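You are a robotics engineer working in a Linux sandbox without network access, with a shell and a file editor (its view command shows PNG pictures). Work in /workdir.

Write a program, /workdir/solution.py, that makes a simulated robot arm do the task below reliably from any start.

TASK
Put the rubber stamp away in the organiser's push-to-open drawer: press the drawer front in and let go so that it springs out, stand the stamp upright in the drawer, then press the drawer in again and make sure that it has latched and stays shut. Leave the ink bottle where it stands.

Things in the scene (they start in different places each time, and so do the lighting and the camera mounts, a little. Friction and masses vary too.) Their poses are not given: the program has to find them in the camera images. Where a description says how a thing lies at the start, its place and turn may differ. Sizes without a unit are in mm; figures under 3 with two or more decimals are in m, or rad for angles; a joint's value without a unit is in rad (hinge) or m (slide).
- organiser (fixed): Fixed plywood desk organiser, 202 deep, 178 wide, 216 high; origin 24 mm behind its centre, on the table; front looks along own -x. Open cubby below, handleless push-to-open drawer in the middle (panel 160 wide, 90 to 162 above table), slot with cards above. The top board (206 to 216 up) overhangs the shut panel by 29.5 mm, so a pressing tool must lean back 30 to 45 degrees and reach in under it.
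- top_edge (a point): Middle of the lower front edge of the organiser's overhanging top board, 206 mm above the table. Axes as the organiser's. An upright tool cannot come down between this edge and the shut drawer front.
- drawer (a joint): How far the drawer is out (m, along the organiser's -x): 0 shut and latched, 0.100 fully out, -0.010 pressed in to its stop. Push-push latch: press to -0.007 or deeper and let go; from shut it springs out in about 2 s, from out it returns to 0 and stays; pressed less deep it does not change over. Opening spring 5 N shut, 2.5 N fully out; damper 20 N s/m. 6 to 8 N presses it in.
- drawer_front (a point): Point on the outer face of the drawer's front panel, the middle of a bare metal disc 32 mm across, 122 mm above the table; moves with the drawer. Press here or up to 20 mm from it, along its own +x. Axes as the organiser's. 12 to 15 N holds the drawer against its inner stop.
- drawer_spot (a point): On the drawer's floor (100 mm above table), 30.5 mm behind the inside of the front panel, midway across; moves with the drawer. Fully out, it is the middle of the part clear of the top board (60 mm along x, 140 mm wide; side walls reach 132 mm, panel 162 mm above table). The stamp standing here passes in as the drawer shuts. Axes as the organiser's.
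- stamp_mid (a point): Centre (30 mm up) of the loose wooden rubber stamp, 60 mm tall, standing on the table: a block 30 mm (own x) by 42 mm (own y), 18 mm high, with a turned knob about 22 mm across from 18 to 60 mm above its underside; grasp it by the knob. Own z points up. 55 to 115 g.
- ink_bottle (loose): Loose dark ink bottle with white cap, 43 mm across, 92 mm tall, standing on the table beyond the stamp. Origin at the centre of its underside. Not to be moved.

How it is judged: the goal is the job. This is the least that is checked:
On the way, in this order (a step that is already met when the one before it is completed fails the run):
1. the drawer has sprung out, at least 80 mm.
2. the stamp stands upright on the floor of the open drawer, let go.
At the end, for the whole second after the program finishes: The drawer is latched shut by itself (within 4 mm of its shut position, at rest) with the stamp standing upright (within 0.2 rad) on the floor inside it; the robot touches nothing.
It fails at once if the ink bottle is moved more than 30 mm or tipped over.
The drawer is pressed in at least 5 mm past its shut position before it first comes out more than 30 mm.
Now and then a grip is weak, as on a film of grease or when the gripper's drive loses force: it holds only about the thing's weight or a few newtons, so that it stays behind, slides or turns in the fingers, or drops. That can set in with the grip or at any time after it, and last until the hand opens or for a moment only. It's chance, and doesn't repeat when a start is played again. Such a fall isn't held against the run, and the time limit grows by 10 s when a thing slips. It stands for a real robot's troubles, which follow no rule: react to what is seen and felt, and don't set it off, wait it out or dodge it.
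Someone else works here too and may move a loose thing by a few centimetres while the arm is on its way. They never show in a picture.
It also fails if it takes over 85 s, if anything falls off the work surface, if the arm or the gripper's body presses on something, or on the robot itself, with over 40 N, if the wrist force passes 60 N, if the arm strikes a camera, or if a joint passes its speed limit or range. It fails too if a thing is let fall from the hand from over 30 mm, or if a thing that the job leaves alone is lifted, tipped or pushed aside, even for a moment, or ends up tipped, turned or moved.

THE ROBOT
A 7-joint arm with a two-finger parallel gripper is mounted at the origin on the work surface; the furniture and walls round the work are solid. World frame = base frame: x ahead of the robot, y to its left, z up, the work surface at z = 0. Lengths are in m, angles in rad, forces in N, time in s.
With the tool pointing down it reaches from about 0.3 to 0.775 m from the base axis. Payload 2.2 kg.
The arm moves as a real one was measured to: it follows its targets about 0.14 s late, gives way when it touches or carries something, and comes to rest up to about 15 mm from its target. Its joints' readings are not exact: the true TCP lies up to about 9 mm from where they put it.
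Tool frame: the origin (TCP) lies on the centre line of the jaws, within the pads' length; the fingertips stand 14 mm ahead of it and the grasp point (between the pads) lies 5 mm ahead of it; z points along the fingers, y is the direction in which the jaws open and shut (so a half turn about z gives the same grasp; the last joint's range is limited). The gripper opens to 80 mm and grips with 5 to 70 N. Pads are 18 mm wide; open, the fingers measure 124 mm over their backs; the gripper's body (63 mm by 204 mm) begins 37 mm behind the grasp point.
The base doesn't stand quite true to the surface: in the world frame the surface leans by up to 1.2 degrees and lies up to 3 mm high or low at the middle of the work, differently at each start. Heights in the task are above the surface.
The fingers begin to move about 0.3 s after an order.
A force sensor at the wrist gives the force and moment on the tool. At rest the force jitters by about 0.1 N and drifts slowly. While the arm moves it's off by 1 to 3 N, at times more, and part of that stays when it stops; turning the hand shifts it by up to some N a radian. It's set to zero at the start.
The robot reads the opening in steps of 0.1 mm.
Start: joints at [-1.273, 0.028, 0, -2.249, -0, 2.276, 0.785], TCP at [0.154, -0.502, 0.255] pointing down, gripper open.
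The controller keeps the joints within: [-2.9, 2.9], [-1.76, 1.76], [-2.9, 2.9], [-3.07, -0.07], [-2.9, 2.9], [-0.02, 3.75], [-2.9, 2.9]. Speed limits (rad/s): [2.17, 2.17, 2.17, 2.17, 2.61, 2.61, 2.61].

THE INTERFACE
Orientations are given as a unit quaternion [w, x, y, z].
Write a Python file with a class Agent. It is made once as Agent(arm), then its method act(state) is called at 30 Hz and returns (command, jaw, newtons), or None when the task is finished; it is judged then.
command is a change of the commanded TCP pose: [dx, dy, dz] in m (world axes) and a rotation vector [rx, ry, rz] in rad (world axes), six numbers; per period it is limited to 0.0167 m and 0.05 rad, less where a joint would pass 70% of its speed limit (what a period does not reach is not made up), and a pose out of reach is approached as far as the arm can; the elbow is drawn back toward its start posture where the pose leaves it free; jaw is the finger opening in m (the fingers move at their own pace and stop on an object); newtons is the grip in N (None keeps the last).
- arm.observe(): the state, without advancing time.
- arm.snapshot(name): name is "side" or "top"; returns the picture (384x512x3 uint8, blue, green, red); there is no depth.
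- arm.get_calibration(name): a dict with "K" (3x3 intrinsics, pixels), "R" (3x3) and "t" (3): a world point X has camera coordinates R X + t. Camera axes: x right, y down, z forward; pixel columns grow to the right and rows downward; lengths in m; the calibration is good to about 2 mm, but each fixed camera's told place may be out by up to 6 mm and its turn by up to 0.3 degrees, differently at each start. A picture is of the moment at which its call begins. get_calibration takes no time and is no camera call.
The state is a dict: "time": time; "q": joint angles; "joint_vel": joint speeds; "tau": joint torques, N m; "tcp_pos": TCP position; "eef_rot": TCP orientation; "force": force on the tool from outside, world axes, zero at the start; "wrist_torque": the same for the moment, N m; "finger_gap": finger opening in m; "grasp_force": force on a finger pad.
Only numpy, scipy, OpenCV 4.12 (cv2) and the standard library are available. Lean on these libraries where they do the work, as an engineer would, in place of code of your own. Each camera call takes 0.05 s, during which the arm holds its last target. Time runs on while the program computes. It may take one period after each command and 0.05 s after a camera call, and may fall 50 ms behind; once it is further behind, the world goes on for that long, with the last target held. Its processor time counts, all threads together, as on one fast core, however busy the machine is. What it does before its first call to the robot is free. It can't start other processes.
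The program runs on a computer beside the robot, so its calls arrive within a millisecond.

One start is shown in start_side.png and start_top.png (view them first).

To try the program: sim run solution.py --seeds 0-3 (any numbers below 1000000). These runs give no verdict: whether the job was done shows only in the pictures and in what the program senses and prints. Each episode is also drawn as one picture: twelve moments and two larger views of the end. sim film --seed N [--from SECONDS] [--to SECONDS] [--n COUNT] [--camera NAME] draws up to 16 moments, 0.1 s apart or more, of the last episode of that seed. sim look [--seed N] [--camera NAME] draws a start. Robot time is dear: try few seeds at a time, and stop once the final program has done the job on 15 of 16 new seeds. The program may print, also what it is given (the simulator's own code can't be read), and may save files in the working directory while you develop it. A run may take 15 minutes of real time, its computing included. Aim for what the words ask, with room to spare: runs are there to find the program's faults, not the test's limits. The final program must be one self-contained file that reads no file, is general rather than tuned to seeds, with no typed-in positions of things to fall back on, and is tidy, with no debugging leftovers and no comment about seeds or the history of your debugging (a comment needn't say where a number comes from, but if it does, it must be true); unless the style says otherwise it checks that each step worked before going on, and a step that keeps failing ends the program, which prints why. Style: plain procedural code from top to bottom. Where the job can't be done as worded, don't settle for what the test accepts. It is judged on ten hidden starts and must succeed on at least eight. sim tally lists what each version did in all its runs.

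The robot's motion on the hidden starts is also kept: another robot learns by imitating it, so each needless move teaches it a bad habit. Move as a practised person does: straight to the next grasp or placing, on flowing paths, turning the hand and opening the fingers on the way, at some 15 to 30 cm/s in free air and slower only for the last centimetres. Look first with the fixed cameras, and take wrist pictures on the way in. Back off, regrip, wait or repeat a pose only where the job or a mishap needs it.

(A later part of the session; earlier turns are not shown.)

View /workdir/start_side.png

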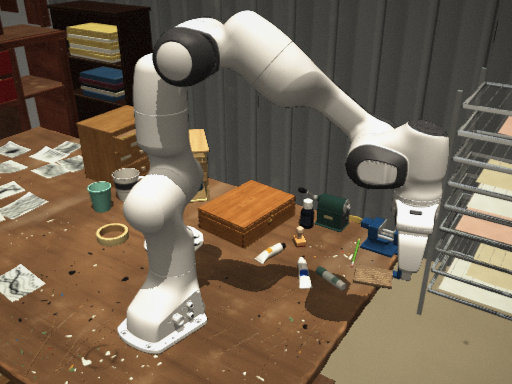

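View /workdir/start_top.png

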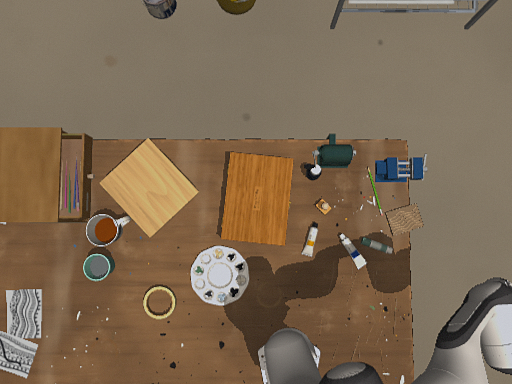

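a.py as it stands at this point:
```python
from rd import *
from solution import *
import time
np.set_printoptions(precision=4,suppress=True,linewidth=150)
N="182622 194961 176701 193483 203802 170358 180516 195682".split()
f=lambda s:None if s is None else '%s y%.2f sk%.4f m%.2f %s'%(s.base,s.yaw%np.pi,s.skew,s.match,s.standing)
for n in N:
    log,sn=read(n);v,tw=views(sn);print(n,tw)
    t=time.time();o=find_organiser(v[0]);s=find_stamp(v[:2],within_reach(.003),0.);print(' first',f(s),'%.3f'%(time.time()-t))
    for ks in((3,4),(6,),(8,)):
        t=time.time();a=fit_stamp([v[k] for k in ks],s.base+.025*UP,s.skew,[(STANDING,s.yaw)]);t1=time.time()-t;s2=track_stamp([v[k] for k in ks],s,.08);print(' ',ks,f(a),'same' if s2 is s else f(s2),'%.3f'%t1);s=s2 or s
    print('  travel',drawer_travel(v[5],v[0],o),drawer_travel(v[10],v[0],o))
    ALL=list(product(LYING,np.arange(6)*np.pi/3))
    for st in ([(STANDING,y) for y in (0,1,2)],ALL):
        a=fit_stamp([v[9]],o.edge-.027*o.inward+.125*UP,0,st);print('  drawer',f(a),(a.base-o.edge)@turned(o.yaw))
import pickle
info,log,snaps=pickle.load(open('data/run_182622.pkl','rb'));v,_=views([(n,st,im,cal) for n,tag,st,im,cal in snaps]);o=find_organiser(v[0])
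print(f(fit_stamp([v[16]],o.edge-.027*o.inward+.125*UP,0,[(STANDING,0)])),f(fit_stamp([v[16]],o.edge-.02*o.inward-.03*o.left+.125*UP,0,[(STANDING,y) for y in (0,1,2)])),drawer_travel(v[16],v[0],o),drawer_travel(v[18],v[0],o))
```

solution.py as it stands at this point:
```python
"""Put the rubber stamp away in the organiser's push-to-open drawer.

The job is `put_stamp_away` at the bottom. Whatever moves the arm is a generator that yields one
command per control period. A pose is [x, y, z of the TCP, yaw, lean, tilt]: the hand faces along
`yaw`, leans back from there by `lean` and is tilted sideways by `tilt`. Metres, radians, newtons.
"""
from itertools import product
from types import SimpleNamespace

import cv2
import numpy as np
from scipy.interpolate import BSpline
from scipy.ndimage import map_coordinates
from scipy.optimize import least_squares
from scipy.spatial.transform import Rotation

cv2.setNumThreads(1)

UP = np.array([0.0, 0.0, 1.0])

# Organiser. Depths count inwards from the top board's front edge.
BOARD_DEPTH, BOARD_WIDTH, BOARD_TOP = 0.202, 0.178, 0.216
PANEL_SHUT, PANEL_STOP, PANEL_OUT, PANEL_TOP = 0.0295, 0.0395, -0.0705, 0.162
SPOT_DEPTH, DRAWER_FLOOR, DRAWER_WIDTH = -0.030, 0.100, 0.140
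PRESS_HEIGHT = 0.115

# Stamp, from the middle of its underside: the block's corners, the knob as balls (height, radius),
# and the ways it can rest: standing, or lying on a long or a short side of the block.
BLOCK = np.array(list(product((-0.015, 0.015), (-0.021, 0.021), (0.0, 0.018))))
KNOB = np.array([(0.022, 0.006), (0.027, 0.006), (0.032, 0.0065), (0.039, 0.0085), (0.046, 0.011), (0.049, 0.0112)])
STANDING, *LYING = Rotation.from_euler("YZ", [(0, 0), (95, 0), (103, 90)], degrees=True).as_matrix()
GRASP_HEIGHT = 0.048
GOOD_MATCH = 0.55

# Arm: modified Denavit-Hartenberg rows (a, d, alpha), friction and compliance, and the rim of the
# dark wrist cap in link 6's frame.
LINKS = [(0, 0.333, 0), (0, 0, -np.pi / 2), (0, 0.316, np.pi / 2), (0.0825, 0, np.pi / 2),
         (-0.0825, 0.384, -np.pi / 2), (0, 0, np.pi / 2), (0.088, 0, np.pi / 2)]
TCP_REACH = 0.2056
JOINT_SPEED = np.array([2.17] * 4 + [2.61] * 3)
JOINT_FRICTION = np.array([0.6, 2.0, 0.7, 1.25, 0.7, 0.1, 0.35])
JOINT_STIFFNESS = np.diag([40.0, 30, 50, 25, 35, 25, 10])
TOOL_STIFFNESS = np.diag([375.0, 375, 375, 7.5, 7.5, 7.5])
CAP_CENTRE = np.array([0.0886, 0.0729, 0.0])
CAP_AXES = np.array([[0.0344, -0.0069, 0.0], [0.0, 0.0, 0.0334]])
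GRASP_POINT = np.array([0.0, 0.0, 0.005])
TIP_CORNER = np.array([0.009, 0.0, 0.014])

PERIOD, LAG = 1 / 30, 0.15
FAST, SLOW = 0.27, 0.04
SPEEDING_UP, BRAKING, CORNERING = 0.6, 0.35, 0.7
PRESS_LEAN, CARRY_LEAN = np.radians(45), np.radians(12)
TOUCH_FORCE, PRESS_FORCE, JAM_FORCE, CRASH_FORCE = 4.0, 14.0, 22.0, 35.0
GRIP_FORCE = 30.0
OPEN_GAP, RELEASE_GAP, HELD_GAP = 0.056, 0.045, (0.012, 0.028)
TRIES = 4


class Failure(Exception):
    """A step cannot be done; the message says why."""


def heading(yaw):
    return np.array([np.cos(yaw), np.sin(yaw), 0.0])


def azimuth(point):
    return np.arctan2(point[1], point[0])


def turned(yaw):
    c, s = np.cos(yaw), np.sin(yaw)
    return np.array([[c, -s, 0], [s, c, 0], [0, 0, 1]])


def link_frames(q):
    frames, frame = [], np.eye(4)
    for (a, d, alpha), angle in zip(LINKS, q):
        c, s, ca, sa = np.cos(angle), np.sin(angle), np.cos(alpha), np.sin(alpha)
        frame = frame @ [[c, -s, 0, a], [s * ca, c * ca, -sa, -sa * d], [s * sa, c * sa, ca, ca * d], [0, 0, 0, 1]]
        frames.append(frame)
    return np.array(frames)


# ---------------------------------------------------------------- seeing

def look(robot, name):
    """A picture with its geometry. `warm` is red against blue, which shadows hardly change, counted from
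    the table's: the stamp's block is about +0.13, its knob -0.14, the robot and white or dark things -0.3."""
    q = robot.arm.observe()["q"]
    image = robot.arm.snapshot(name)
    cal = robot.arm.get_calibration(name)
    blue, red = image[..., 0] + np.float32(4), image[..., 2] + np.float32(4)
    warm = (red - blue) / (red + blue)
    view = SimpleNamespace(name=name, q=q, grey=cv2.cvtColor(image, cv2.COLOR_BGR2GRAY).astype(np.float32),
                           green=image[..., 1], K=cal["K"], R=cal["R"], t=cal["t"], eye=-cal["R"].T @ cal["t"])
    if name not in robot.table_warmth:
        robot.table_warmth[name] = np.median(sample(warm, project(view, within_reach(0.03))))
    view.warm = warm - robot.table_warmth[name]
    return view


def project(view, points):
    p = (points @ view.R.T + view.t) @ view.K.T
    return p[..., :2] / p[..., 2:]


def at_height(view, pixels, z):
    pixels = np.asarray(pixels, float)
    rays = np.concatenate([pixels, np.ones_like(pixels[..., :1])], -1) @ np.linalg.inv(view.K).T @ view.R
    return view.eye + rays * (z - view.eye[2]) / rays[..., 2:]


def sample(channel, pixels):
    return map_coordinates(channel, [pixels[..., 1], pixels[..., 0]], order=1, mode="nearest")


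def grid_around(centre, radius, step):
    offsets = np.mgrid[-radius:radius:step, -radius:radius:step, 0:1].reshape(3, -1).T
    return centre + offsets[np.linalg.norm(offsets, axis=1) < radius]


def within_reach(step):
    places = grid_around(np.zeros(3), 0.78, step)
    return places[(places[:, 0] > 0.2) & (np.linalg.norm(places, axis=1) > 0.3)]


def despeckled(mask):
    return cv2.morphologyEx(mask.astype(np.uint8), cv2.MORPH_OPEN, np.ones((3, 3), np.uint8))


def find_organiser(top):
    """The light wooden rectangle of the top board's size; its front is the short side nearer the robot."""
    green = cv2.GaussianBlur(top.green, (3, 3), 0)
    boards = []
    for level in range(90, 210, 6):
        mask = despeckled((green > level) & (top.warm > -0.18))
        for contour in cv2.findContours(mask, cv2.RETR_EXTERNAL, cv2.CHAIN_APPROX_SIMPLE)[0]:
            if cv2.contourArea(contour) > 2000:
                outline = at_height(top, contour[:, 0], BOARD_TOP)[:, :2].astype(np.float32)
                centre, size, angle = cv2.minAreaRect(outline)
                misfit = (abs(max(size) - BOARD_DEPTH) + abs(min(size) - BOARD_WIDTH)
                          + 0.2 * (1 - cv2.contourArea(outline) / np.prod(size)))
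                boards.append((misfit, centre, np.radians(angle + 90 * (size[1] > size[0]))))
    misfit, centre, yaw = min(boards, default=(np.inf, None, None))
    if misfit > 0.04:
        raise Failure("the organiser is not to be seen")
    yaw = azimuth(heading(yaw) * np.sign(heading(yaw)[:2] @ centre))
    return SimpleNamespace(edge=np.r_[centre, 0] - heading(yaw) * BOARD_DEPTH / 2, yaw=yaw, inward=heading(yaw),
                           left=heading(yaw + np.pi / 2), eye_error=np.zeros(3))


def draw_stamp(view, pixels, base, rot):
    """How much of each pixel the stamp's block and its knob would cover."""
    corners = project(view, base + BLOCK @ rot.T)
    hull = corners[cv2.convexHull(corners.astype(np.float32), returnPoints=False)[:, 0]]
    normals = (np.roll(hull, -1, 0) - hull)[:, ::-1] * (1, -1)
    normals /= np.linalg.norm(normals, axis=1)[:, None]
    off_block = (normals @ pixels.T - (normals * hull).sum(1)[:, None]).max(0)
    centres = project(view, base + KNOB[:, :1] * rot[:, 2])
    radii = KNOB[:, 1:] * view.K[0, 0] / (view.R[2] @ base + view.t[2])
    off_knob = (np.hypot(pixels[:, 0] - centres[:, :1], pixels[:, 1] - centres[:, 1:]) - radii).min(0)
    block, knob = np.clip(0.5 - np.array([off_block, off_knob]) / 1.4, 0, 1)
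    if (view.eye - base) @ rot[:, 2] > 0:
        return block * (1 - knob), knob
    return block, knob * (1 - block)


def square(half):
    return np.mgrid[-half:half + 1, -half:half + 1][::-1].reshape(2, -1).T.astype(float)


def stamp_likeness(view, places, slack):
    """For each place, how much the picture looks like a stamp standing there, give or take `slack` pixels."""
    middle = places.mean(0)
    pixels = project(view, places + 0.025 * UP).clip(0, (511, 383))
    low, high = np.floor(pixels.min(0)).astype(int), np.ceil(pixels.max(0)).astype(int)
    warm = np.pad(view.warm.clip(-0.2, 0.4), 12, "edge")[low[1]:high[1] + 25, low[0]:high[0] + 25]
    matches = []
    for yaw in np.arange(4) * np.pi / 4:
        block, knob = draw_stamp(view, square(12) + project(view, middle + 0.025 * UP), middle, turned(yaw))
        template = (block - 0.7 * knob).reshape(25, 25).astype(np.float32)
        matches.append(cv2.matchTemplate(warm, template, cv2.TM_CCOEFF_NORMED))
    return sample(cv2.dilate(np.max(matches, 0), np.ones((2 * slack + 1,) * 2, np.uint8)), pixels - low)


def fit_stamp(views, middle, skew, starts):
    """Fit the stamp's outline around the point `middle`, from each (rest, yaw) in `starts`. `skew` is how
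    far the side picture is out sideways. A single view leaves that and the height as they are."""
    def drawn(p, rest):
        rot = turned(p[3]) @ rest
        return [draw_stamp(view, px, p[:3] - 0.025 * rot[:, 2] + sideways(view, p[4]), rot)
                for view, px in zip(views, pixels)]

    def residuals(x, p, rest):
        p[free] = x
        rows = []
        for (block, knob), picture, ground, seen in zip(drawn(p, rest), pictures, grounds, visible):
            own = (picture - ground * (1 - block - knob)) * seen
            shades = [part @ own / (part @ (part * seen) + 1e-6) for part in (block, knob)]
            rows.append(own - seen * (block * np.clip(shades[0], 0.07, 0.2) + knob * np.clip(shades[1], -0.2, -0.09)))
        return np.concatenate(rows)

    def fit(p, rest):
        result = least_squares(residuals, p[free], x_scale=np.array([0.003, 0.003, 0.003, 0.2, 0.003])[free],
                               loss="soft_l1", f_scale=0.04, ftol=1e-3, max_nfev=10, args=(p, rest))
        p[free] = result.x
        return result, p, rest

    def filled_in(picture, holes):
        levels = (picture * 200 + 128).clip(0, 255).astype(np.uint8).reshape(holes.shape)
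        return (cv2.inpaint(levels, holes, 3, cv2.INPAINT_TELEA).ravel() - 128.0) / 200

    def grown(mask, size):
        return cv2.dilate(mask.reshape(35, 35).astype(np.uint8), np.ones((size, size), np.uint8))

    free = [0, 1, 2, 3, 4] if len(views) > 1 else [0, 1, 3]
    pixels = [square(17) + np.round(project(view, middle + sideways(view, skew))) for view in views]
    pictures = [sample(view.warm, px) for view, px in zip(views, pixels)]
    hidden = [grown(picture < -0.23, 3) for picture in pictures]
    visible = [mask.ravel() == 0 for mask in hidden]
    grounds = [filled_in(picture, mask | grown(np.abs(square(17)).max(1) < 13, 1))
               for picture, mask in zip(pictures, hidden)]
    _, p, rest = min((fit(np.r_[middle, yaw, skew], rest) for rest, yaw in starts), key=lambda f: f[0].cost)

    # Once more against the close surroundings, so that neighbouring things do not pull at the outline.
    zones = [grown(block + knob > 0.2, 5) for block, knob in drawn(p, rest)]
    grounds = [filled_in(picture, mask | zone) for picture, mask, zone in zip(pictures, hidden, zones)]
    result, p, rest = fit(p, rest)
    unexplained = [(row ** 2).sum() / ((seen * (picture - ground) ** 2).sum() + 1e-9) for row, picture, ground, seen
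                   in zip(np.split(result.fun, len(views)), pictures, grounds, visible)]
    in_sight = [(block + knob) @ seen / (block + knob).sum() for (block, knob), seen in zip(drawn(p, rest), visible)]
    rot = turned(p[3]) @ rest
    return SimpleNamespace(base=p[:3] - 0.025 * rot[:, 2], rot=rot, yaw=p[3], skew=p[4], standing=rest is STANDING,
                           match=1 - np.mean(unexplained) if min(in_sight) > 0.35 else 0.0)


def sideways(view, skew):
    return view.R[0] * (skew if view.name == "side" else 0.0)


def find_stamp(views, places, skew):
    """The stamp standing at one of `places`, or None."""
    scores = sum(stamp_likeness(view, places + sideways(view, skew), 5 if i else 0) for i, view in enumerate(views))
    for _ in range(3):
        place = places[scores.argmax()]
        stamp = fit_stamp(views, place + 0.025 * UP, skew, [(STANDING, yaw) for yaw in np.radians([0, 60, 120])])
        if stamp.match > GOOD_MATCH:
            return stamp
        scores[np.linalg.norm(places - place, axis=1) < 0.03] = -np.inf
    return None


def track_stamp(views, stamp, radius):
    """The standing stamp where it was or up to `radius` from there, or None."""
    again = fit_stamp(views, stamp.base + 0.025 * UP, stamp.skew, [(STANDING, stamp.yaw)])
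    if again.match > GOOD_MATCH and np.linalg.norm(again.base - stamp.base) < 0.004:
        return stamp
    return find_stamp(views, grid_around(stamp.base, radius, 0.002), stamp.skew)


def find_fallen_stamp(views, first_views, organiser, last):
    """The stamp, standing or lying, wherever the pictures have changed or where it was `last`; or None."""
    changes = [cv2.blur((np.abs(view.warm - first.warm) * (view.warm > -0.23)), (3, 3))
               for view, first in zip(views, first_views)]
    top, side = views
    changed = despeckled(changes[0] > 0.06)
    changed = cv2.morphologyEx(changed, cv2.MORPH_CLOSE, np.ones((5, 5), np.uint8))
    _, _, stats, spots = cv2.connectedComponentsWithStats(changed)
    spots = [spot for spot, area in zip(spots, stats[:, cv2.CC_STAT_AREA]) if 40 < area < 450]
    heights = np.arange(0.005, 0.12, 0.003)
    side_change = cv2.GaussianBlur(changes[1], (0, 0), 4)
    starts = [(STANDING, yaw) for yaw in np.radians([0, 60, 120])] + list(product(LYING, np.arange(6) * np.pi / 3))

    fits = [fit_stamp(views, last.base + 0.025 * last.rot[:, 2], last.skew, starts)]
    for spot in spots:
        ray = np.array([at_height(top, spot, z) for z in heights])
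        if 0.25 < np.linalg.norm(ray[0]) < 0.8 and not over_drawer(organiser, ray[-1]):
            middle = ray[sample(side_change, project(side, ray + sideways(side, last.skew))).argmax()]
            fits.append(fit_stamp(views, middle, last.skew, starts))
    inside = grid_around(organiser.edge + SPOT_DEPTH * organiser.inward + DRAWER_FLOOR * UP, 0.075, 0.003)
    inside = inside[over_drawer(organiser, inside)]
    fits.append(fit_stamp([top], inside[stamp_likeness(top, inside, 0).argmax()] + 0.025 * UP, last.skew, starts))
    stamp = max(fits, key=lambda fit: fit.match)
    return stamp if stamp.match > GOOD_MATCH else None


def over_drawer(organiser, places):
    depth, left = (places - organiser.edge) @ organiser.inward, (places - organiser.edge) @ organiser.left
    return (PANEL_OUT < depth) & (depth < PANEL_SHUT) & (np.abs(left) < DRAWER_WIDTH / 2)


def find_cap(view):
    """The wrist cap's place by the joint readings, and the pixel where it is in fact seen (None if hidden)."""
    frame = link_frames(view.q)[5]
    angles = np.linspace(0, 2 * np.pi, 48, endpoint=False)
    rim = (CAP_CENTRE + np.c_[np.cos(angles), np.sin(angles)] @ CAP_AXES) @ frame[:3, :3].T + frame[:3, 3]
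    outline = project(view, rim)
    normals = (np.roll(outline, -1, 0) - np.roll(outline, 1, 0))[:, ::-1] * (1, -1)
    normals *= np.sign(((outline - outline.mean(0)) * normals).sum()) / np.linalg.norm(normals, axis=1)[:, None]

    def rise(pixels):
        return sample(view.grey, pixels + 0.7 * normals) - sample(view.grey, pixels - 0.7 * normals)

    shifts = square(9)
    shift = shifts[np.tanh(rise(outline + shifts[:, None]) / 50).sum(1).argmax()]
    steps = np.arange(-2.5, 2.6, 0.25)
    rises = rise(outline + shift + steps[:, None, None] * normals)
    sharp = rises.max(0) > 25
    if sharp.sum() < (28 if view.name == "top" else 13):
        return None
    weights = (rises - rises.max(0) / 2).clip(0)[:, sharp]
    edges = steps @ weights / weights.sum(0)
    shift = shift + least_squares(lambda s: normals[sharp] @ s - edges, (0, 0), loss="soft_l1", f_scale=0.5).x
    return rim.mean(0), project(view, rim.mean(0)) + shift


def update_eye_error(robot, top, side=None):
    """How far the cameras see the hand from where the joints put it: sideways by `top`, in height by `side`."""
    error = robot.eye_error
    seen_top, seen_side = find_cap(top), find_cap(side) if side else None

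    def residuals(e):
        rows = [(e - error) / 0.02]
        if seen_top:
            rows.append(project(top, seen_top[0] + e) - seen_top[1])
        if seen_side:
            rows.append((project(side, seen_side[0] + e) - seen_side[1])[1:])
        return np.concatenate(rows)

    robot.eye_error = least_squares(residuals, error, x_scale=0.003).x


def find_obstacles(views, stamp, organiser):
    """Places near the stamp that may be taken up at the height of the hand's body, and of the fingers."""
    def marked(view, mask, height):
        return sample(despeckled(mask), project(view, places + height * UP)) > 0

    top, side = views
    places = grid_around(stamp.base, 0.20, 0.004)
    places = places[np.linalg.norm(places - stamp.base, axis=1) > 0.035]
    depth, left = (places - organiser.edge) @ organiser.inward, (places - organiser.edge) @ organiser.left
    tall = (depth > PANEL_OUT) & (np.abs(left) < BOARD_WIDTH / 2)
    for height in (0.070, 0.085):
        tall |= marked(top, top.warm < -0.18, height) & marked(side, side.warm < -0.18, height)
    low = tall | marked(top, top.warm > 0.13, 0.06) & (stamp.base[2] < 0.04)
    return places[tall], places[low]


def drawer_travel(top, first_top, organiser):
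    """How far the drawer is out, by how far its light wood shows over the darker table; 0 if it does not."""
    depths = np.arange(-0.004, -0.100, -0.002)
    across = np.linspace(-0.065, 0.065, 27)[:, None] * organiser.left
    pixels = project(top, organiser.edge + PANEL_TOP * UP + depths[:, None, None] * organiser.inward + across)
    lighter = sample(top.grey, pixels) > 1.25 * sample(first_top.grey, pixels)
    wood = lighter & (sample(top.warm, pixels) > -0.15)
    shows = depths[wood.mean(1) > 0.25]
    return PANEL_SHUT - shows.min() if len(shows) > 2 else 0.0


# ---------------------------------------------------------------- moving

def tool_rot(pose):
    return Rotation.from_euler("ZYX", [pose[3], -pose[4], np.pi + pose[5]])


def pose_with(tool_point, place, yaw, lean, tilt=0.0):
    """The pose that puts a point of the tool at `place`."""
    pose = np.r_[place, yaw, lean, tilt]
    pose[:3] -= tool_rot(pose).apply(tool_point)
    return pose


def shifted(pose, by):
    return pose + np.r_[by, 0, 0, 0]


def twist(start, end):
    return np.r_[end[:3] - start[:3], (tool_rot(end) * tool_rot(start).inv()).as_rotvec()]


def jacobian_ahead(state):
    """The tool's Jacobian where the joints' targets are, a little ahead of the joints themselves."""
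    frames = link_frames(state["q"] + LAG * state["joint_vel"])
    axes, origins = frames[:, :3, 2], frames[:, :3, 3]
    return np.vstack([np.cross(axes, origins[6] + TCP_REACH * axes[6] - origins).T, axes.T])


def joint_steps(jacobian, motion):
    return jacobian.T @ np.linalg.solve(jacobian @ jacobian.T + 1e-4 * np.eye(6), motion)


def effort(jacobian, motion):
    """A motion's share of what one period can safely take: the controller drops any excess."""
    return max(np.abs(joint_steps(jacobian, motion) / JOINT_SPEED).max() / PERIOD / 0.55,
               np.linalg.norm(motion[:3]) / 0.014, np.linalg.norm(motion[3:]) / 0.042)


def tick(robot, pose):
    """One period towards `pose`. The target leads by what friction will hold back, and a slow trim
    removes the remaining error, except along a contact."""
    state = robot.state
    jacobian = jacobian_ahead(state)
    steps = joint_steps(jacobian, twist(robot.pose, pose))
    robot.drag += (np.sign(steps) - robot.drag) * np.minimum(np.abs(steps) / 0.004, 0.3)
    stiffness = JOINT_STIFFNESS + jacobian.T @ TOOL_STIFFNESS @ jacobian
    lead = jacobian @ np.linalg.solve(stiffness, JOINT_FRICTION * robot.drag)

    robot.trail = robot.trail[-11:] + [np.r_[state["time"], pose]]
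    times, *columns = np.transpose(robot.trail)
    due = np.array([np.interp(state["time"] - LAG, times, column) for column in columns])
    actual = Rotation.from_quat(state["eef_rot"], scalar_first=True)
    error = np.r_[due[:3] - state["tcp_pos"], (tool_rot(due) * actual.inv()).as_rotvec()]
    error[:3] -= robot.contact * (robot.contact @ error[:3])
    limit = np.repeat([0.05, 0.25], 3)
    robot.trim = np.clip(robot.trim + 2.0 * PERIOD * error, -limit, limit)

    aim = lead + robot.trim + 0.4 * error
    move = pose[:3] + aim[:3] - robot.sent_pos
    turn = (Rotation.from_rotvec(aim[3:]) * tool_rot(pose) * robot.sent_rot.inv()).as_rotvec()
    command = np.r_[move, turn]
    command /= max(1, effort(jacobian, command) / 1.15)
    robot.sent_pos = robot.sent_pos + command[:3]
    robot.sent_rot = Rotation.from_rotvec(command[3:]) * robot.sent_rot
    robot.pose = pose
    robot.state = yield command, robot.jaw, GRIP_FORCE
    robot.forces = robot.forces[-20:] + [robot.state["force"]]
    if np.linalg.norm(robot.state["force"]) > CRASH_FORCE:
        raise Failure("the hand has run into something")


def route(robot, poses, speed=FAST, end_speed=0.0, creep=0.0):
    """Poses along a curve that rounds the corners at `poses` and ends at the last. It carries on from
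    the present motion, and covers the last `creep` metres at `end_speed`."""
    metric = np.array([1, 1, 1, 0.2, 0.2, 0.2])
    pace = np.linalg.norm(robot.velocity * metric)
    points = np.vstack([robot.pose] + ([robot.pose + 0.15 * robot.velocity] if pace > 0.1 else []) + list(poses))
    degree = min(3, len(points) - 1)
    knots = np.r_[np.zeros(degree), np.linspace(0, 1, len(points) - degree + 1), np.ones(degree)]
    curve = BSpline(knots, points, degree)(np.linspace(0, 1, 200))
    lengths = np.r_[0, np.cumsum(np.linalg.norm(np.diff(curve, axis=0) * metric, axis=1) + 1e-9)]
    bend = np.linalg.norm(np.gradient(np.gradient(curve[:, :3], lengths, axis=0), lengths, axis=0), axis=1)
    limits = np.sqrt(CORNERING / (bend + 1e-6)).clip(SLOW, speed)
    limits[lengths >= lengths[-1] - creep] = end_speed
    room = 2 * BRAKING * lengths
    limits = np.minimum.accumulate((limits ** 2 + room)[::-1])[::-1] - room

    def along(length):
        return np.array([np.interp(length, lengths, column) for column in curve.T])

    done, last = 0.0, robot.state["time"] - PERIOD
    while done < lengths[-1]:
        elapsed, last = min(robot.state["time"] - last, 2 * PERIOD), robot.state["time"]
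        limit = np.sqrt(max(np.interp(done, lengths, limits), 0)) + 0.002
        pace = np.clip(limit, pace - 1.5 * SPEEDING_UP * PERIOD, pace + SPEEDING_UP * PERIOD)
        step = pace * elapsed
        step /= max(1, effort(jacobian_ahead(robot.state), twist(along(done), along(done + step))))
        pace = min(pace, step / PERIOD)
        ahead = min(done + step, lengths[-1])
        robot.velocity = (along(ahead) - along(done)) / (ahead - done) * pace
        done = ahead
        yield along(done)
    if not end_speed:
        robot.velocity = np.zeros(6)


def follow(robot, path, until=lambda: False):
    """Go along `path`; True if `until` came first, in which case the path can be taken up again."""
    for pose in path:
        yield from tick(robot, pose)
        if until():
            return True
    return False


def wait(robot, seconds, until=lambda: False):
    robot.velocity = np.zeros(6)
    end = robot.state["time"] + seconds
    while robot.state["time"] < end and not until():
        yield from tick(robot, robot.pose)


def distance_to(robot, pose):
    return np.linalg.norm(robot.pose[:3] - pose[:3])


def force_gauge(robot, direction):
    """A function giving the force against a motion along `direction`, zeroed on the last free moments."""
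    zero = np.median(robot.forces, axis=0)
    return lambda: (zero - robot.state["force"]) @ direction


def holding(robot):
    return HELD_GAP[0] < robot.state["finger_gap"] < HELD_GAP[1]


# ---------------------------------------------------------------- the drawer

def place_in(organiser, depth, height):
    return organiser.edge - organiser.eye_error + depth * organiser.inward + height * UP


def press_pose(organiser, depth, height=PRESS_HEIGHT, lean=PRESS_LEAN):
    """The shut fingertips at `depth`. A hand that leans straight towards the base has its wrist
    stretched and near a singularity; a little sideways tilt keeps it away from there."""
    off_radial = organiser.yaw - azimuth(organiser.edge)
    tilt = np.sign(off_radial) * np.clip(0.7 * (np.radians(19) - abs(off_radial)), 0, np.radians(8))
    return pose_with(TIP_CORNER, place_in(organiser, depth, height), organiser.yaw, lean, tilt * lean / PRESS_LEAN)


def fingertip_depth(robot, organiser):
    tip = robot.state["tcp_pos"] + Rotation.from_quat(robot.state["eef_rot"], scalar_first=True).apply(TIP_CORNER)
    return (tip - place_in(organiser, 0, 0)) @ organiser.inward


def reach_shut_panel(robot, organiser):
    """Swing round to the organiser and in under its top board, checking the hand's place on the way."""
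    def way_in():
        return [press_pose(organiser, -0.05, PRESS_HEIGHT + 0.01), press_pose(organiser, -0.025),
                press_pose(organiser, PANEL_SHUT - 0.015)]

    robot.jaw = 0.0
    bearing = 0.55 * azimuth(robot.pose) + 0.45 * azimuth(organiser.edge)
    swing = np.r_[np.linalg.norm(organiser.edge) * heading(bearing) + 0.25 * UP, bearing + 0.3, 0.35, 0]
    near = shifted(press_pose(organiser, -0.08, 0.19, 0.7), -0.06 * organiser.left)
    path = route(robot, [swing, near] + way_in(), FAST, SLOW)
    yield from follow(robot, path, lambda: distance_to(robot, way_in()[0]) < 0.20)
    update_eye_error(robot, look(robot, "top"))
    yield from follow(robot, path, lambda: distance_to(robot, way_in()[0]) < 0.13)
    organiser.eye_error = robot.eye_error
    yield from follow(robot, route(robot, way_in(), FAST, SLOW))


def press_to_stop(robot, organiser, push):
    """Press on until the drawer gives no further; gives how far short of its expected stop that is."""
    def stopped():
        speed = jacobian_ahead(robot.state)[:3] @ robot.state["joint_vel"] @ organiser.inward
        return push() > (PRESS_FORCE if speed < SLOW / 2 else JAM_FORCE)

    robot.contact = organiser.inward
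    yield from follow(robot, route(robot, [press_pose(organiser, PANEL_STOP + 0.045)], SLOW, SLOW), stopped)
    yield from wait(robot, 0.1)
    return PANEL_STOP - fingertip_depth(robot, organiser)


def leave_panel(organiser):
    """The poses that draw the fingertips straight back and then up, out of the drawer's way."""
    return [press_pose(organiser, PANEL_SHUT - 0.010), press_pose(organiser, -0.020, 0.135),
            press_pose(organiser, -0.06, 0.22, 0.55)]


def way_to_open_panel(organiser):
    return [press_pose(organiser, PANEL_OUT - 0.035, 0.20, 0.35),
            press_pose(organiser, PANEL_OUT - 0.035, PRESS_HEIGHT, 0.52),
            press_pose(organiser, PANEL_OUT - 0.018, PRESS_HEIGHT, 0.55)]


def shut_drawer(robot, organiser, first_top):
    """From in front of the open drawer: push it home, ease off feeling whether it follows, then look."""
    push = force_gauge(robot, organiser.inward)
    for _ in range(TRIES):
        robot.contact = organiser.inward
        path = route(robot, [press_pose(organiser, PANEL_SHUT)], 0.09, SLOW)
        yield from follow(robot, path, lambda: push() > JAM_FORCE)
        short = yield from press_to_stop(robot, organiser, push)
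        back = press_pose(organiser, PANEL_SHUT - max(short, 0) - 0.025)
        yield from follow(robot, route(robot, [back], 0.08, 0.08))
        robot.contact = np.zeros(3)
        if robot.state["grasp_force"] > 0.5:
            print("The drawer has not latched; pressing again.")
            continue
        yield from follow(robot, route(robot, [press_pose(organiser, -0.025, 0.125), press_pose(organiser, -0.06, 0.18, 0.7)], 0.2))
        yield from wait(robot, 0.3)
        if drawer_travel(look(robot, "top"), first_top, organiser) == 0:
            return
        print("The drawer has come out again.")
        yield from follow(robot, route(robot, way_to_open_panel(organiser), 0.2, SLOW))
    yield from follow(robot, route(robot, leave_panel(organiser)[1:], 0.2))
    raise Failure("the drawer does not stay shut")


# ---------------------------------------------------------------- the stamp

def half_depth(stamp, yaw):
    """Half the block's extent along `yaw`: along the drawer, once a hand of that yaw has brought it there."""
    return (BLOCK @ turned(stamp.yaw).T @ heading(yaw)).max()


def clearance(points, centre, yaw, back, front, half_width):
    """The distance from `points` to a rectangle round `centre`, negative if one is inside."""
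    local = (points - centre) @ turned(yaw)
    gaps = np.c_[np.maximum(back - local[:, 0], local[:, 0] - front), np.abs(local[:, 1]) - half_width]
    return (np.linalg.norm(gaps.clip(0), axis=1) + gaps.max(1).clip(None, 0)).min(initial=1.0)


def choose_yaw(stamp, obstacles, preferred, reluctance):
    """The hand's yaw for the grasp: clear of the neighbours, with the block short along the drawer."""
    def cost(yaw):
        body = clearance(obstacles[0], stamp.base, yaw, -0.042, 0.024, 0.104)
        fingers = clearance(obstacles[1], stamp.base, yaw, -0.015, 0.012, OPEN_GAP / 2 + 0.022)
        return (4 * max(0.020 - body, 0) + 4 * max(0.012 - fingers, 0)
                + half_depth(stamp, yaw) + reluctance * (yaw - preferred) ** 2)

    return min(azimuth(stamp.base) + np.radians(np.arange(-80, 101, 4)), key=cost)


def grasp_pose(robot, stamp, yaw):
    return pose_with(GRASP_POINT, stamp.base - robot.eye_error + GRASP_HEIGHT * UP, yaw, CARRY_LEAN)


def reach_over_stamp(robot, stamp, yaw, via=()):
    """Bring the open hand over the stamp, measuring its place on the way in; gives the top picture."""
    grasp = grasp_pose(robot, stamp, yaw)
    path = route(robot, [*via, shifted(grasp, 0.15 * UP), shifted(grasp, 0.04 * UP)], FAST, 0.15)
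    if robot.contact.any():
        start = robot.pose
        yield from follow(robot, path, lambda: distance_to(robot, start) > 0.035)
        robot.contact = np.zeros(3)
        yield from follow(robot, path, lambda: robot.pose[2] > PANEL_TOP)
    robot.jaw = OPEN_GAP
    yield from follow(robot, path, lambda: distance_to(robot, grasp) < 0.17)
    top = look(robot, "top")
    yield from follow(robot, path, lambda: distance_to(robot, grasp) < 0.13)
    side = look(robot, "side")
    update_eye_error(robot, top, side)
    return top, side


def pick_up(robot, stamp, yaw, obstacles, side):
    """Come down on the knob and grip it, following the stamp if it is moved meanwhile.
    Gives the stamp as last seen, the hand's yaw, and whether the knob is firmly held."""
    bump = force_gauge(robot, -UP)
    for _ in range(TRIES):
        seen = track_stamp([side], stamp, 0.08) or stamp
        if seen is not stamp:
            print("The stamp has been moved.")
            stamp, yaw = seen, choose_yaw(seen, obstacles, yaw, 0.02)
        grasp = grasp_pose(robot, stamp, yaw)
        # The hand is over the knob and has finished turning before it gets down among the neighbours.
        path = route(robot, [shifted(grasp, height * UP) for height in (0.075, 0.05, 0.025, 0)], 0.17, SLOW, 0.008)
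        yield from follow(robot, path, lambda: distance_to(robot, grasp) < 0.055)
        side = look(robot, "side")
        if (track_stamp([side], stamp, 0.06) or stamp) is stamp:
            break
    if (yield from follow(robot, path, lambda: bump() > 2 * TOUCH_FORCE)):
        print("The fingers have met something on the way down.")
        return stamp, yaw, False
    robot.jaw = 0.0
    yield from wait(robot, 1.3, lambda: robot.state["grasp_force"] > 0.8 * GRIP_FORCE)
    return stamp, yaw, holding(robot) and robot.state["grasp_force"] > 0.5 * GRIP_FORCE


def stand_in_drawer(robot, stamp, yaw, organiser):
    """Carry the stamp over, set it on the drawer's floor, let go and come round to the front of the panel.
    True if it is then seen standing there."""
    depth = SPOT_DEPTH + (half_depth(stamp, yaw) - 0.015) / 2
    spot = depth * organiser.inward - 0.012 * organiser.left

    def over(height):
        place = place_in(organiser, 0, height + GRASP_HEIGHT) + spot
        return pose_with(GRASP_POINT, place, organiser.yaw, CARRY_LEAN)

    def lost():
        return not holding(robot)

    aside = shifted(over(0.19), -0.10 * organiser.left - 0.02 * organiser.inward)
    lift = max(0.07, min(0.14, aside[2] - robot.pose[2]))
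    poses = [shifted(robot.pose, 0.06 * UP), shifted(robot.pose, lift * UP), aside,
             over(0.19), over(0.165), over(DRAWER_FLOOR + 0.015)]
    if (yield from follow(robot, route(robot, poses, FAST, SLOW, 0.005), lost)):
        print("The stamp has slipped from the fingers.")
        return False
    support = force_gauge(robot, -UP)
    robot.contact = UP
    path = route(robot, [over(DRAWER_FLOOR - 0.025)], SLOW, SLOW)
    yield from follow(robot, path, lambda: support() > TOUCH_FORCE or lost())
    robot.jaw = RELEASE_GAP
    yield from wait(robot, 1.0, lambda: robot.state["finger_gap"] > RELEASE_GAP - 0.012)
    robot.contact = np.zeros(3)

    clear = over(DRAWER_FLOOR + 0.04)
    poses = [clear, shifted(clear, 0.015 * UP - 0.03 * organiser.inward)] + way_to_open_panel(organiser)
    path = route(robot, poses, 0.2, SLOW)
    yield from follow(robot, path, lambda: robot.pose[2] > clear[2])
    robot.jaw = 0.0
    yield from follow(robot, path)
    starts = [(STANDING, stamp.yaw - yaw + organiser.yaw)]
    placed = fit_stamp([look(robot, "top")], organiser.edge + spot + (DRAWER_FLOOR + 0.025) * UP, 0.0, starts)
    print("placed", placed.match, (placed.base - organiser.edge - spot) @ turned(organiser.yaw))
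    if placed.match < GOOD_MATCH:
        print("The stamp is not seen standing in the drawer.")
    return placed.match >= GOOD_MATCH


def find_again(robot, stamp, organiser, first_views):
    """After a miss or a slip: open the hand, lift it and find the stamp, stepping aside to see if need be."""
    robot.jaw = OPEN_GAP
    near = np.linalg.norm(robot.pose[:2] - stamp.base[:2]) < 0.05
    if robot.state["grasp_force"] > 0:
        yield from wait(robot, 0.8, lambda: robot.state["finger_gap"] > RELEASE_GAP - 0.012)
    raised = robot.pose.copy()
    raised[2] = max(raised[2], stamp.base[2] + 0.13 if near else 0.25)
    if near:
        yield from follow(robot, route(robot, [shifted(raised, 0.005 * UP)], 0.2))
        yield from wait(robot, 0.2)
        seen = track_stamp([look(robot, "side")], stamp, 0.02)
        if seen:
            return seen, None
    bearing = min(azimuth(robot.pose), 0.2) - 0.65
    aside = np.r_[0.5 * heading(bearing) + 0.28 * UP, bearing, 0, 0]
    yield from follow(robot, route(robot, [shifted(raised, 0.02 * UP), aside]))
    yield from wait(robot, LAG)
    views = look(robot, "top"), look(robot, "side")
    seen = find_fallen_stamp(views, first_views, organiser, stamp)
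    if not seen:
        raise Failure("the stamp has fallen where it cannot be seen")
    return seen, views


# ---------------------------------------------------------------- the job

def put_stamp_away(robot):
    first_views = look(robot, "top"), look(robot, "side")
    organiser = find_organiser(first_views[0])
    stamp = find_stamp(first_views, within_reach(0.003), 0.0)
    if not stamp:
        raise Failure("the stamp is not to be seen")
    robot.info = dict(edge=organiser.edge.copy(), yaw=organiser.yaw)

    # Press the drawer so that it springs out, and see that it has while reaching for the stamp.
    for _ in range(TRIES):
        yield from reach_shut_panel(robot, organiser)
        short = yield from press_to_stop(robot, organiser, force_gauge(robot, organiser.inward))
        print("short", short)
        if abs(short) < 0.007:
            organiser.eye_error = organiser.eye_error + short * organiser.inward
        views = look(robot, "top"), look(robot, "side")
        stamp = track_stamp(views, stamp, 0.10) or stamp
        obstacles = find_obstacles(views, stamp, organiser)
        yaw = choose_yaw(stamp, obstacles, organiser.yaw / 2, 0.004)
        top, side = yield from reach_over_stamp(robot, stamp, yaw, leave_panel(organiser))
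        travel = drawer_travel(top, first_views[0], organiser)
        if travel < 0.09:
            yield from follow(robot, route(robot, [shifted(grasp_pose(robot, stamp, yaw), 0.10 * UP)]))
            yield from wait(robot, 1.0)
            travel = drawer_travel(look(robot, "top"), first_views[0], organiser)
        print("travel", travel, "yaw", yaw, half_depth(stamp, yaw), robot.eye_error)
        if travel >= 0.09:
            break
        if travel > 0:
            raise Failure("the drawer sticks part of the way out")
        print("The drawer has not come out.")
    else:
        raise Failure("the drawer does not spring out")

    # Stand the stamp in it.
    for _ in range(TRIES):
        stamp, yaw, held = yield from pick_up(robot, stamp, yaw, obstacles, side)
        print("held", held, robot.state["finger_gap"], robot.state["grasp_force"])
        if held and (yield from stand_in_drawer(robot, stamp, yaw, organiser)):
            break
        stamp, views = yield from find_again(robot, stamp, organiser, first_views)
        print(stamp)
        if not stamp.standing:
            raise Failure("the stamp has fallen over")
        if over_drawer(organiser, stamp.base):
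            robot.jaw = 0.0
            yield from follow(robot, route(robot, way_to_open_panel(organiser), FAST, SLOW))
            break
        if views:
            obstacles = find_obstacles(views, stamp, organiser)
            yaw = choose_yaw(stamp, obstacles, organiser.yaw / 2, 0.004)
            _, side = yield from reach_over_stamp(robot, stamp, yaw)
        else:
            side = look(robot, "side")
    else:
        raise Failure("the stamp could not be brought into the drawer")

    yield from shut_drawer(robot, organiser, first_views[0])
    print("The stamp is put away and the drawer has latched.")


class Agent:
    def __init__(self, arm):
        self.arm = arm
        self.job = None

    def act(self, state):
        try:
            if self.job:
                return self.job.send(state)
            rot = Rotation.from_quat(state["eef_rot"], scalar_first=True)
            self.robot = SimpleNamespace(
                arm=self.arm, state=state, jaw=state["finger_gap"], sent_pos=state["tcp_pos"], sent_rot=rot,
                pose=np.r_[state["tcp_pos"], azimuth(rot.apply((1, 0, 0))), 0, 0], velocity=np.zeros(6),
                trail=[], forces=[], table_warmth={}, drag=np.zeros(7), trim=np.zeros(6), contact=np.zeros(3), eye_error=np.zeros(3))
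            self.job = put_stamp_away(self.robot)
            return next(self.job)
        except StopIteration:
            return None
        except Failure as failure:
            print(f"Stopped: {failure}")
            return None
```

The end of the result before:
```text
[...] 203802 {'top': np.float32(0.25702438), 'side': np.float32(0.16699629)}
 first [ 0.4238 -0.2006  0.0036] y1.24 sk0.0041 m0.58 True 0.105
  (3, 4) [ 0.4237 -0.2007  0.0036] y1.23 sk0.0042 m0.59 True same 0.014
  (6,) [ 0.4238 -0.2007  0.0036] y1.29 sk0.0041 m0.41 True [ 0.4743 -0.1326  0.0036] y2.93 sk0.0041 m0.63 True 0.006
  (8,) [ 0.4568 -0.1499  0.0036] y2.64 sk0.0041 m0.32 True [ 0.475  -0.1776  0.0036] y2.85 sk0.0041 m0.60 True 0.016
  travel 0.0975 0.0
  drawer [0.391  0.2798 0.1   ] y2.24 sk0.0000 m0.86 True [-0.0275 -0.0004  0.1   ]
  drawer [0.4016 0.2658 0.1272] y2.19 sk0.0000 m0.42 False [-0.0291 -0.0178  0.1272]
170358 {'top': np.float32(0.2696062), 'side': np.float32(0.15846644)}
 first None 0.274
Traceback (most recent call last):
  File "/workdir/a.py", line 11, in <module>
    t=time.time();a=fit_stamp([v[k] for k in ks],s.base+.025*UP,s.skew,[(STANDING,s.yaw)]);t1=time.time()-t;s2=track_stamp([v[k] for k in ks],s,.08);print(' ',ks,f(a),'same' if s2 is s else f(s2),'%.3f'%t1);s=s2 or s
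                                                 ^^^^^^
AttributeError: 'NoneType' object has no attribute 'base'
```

```bash
cd /workdir; python3 - <<'E'
s=open('solution.py').read()
s=s.replace('''        robot.table_warmth[name] = np.median(sample(warm, project(view, within_reach(0.03))))
''','''        table = sample(warm, project(view, within_reach(0.02)))
        robot.table_warmth[name] = np.median(table[table > 0.22])
''')
open('solution.py','w').write(s)
E
OMP_NUM_THREADS=1 python3 a.py
```

```text
182622 {'top': np.float32(0.28881043), 'side': np.float32(0.3230513)}
 first [ 0.4332 -0.226  -0.009 ] y0.81 sk-0.0070 m0.88 True 0.136
  (3, 4) [ 0.4331 -0.226  -0.0089] y0.81 sk-0.0070 m0.87 True same 0.020
  (6,) [ 0.4331 -0.2261 -0.009 ] y0.82 sk-0.0070 m0.94 True same 0.007
  (8,) [ 0.4328 -0.226  -0.009 ] y0.80 sk-0.0070 m0.94 True same 0.007
  travel 0.0995 0.0
  drawer [0.4489 0.2384 0.1   ] y1.20 sk0.0000 m0.83 True [-0.0247  0.0023  0.1   ]
  drawer [0.4155 0.2339 0.1306] y0.17 sk0.0000 m0.36 False [-0.0531  0.0204  0.1306]
194961 {'top': np.float32(0.32293278), 'side': np.float32(0.35511795)}
 first [ 0.4421 -0.0615 -0.0026] y0.36 sk0.0135 m0.82 True 0.143
  (3, 4) [ 0.4422 -0.0615 -0.0025] y0.36 sk0.0135 m0.82 True same 0.018
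  (6,) [ 0.4423 -0.0615 -0.0026] y0.41 sk0.0135 m0.85 True same 0.009
  (8,) [ 0.441  -0.0622 -0.0026] y0.39 sk0.0135 m0.90 True same 0.010
  travel 0.0995 0.0
  drawer [0.4555 0.2903 0.1   ] y1.10 sk0.0000 m0.82 True [-0.0273 -0.0015  0.1   ]
  drawer [0.4249 0.2686 0.1306] y0.67 sk0.0000 m0.49 False [-0.063   0.0101  0.1306]
176701 {'top': np.float32(0.3032946), 'side': np.float32(0.32332653)}
 first [ 0.4752 -0.1536  0.0023] y2.67 sk-0.0061 m0.85 True 0.124
  (3, 4) [ 0.4753 -0.1537  0.0022] y2.66 sk-0.0062 m0.84 True same 0.016
  (6,) [ 0.4918 -0.1623  0.0023] y2.65 sk-0.0061 m0.83 True [ 0.4918 -0.1623  0.0023] y2.65 sk-0.0061 m0.83 True 0.015
  (8,) [ 0.4917 -0.1624  0.0023] y2.65 sk-0.0061 m0.89 True same 0.008
  travel 0.1015 0.0
  drawer [0.4111 0.2773 0.1   ] y2.39 sk0.0000 m0.86 True [-0.0255  0.0016  0.1   ]
  drawer [0.3889 0.2518 0.1306] y0.90 sk0.0000 m0.19 False [-0.059  -0.0029  0.1306]
193483 {'top': np.float32(0.28385675), 'side': np.float32(0.32935596)}
 first [ 0.4559 -0.1217 -0.0029] y1.38 sk-0.0019 m0.85 True 0.118
  (3, 4) [ 0.4576 -0.1259  0.0035] y2.04 sk-0.0124 m-0.29 True [ 0.4431 -0.1006 -0.003 ] y1.31 sk-0.0019 m0.86 True 0.054
  (6,) [ 0.4427 -0.1008 -0.003 ] y1.36 sk-0.0019 m0.91 True same 0.009
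  (8,) [ 0.443  -0.1008 -0.003 ] y1.32 sk-0.0019 m0.93 True same 0.008
  travel 0.0995 0.0
  drawer [0.4537 0.2699 0.1   ] y1.51 sk0.0000 m0.86 True [-0.0259  0.0015  0.1   ]
  drawer [0.415  0.2491 0.1306] y0.54 sk0.0000 m0.00 False [-0.0666  0.018   0.1306]
203802 {'top': np.float32(0.30165067), 'side': np.float32(0.3422438)}
 first [ 0.4238 -0.2006  0.0037] y1.27 sk0.0044 m0.81 True 0.125
  (3, 4) [ 0.4236 -0.2008  0.0039] y1.26 sk0.0043 m0.80 True same 0.019
  (6,) [ 0.4237 -0.2005  0.0037] y1.33 sk0.0044 m0.92 True same 0.009
  (8,) [ 0.4238 -0.2006  0.0037] y1.33 sk0.0044 m0.92 True same 0.009
  travel 0.0995 0.0
  drawer [0.391  0.2798 0.1   ] y2.24 sk0.0000 m0.85 True [-0.0279 -0.001   0.1   ]
  drawer [0.3987 0.2683 0.1272] y2.17 sk0.0000 m0.43 False [-0.0299 -0.0146  0.1272]
170358 {'top': np.float32(0.3231517), 'side': np.float32(0.3733767)}
 first [ 0.4029 -0.2361 -0.0022] y2.55 sk-0.0001 m0.79 True 0.114
  (3, 4) [ 0.403  -0.2361 -0.0019] y2.53 sk0.0001 m0.79 True same 0.016
  (6,) [ 0.4032 -0.2362 -0.0022] y2.47 sk-0.0001 m0.81 True same 0.009
  (8,) [ 0.4034 -0.2363 -0.0022] y2.49 sk-0.0001 m0.94 True same 0.008
  travel 0.0975 0.0
  drawer [0.4393 0.2379 0.1   ] y0.71 sk0.0000 m0.88 True [-0.0314 -0.0003  0.1   ]
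  drawer [0.4452 0.2169 0.1272] y2.27 sk0.0000 m0.00 False [-0.0418 -0.0195  0.1272]
180516 {'top': np.float32(0.2825614), 'side': np.float32(0.32768533)}
 first [ 0.4447 -0.1157  0.0101] y0.62 sk-0.0015 m0.87 True 0.117
  (3, 4) [ 0.4446 -0.1156  0.0101] y0.61 sk-0.0014 m0.87 True same 0.015
  (6,) [ 0.4447 -0.1157  0.0101] y0.62 sk-0.0015 m0.91 True same 0.007
  (8,) [ 0.4443 -0.1159  0.0101] y0.59 sk-0.0015 m0.93 True same 0.010
  travel 0.0995 0.0
  drawer [0.3886 0.2485 0.1   ] y1.02 sk0.0000 m0.89 True [-0.0311  0.001   0.1   ]
  drawer [0.3816 0.2353 0.1272] y1.04 sk0.0000 m0.14 False [-0.0455 -0.0032  0.1272]
195682 {'top': np.float32(0.2984561), 'side': np.float32(0.32542282)}
 first [ 0.4951 -0.1522 -0.0019] y1.20 sk-0.0079 m0.77 True 0.123
  (3, 4) [ 0.4952 -0.1522 -0.0019] y1.19 sk-0.0079 m0.78 True same 0.014
  (6,) [ 0.4961 -0.1516 -0.0019] y1.27 sk-0.0079 m0.89 True same 0.009
  (8,) [ 0.4961 -0.152  -0.0019] y1.38 sk-0.0079 m0.72 True same 0.010
  travel 0.0995 0.0
  drawer [0.4513 0.2233 0.1   ] y2.34 sk0.0000 m0.87 True [-0.0299 -0.0008  0.1   ]
  drawer [0.4281 0.199  0.1306] y0.85 sk0.0000 m0.17 False [-0.0634  0.0009  0.1306]
[0.4498 0.2346 0.1   ] y0.22 sk0.0000 m-3.16 True [0.4856 0.2299 0.1   ] y0.04 sk0.0000 m0.01 True 0.0995 0.0995
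```

```bash
cd /workdir; sed -i 's/GOOD_MATCH = 0.55/GOOD_MATCH = 0.6/' solution.py; cat solution.py wrap.py > dev.py; sim run dev.py --seeds 8-13 | sed 's/np.float64//g'
```

```text
seed 8: ran (21.87 s, 0.2 s of it while the program computed)
  peaks (forces smoothed over 0.04 s; joint_speed as a share of its limit): {'wrist_N': 16.1, 'joint_speed': 0.6}; upsets: ['stamp was moved 16 mm at 8.5 s']
  printed:
    log /workdir/data/r_195175.pk
    short 0.0008755580959147191
    travel 0.0995 yaw -0.5757175194010561 0.02145680299731412 [ 0.0002 -0.0058 -0.0002]
    The stamp has been moved.
    held True 0.02091 30.13611775038953
    placed 0.8397406641125091 [-0.0063 -0.0034  0.1   ]
    The stamp is put away and the drawer has latched.
seed 9: ran (21.67 s, 0.21 s of it while the program computed)
  peaks (forces smoothed over 0.04 s; joint_speed as a share of its limit): {'wrist_N': 15.84, 'joint_speed': 0.57}; upsets: ['stamp was moved 22 mm at 7.9 s']
  printed:
    log /workdir/data/r_193126.pk
    short 0.000886078330539504
    travel 0.0975 yaw 0.9474244398030077 0.024569229416022884 [ 0.0057 -0.0022 -0.0043]
    The stamp has been moved.
    held True 0.021033000000000003 29.92625344000828
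    placed 0.8915256096350072 [-0.0007 -0.0042  0.1   ]
    The stamp is put away and the drawer has latched.
seed 10: ran (21.4 s, 0.13 s of it while the program computed)
  peaks (forces smoothed over 0.04 s; joint_speed as a share of its limit): {'wrist_N': 15.92, 'joint_speed': 0.58}
  printed:
    log /workdir/data/r_179629.pk
    short 0.0026218627916139436
    travel 0.0995 yaw -0.32772107918351273 0.02577281859202284 [ 0.0001 -0.003   0.0023]
    held True 0.021033000000000003 30.091078188399152
    placed 0.8419234972346737 [-0.0035 -0.0028  0.1   ]
    The stamp is put away and the drawer has latched.
seed 11: ran (21.41 s, 0.14 s of it while the program computed)
  peaks (forces smoothed over 0.04 s; joint_speed as a share of its limit): {'wrist_N': 16.06, 'joint_speed': 0.58}
  printed:
    log /workdir/data/r_178434.pk
    short -0.0009637624366418129
    travel 0.0995 yaw 0.4111746283291435 0.023846978931499646 [-0.0071 -0.0011  0.0092]
    held True 0.021033000000000003 30.097023895484654
    placed 0.8771924066325718 [ 0.0005 -0.0019  0.1   ]
    The stamp is put away and the drawer has latched.
seed 12: ran (21.07 s, 0.13 s of it while the program computed)
  peaks (forces smoothed over 0.04 s; joint_speed as a share of its limit): {'wrist_N': 16.09, 'joint_speed': 0.66}
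  printed:
    log /workdir/data/r_191864.pk
    short 0.0015624168920596454
    travel 0.0975 yaw 0.6504288786560837 0.02117560334809141 [-0.0013 -0.0001  0.0003]
    held True 0.021033000000000003 30.070259819087823
    placed 0.8538824774448495 [-0.003   0.0007  0.1   ]
    The stamp is put away and the drawer has latched.
seed 13: ran (21.97 s, 0.24 s of it while the program computed)
  peaks (forces smoothed over 0.04 s; joint_speed as a share of its limit): {'wrist_N': 15.57, 'joint_speed': 0.58}; upsets: ['stamp was moved 32 mm at 1.7 s']
  printed:
    log /workdir/data/r_192380.pk
    short 0.0032289067958906625
    travel 0.0995 yaw -0.37760414940431186 0.02133143631110234 [ 0.002  -0.0022 -0.0011]
    held True 0.020787 30.193697888435054
    placed 0.7945122682701197 [-0.0073 -0.0016  0.1   ]
    The stamp is put away and the drawer has latched.
seed 8 drawn, picture: /workdir/pics/film_24_8.png
seed 9 drawn, picture: /workdir/pics/film_24_9.png
seed 10 drawn, picture: /workdir/pics/film_24_10.png
seed 11 drawn, picture: /workdir/pics/film_24_11.png
seed 12 drawn, picture: /workdir/pics/film_24_12.png
seed 13 drawn, picture: /workdir/pics/film_24_13.png
6 run
```

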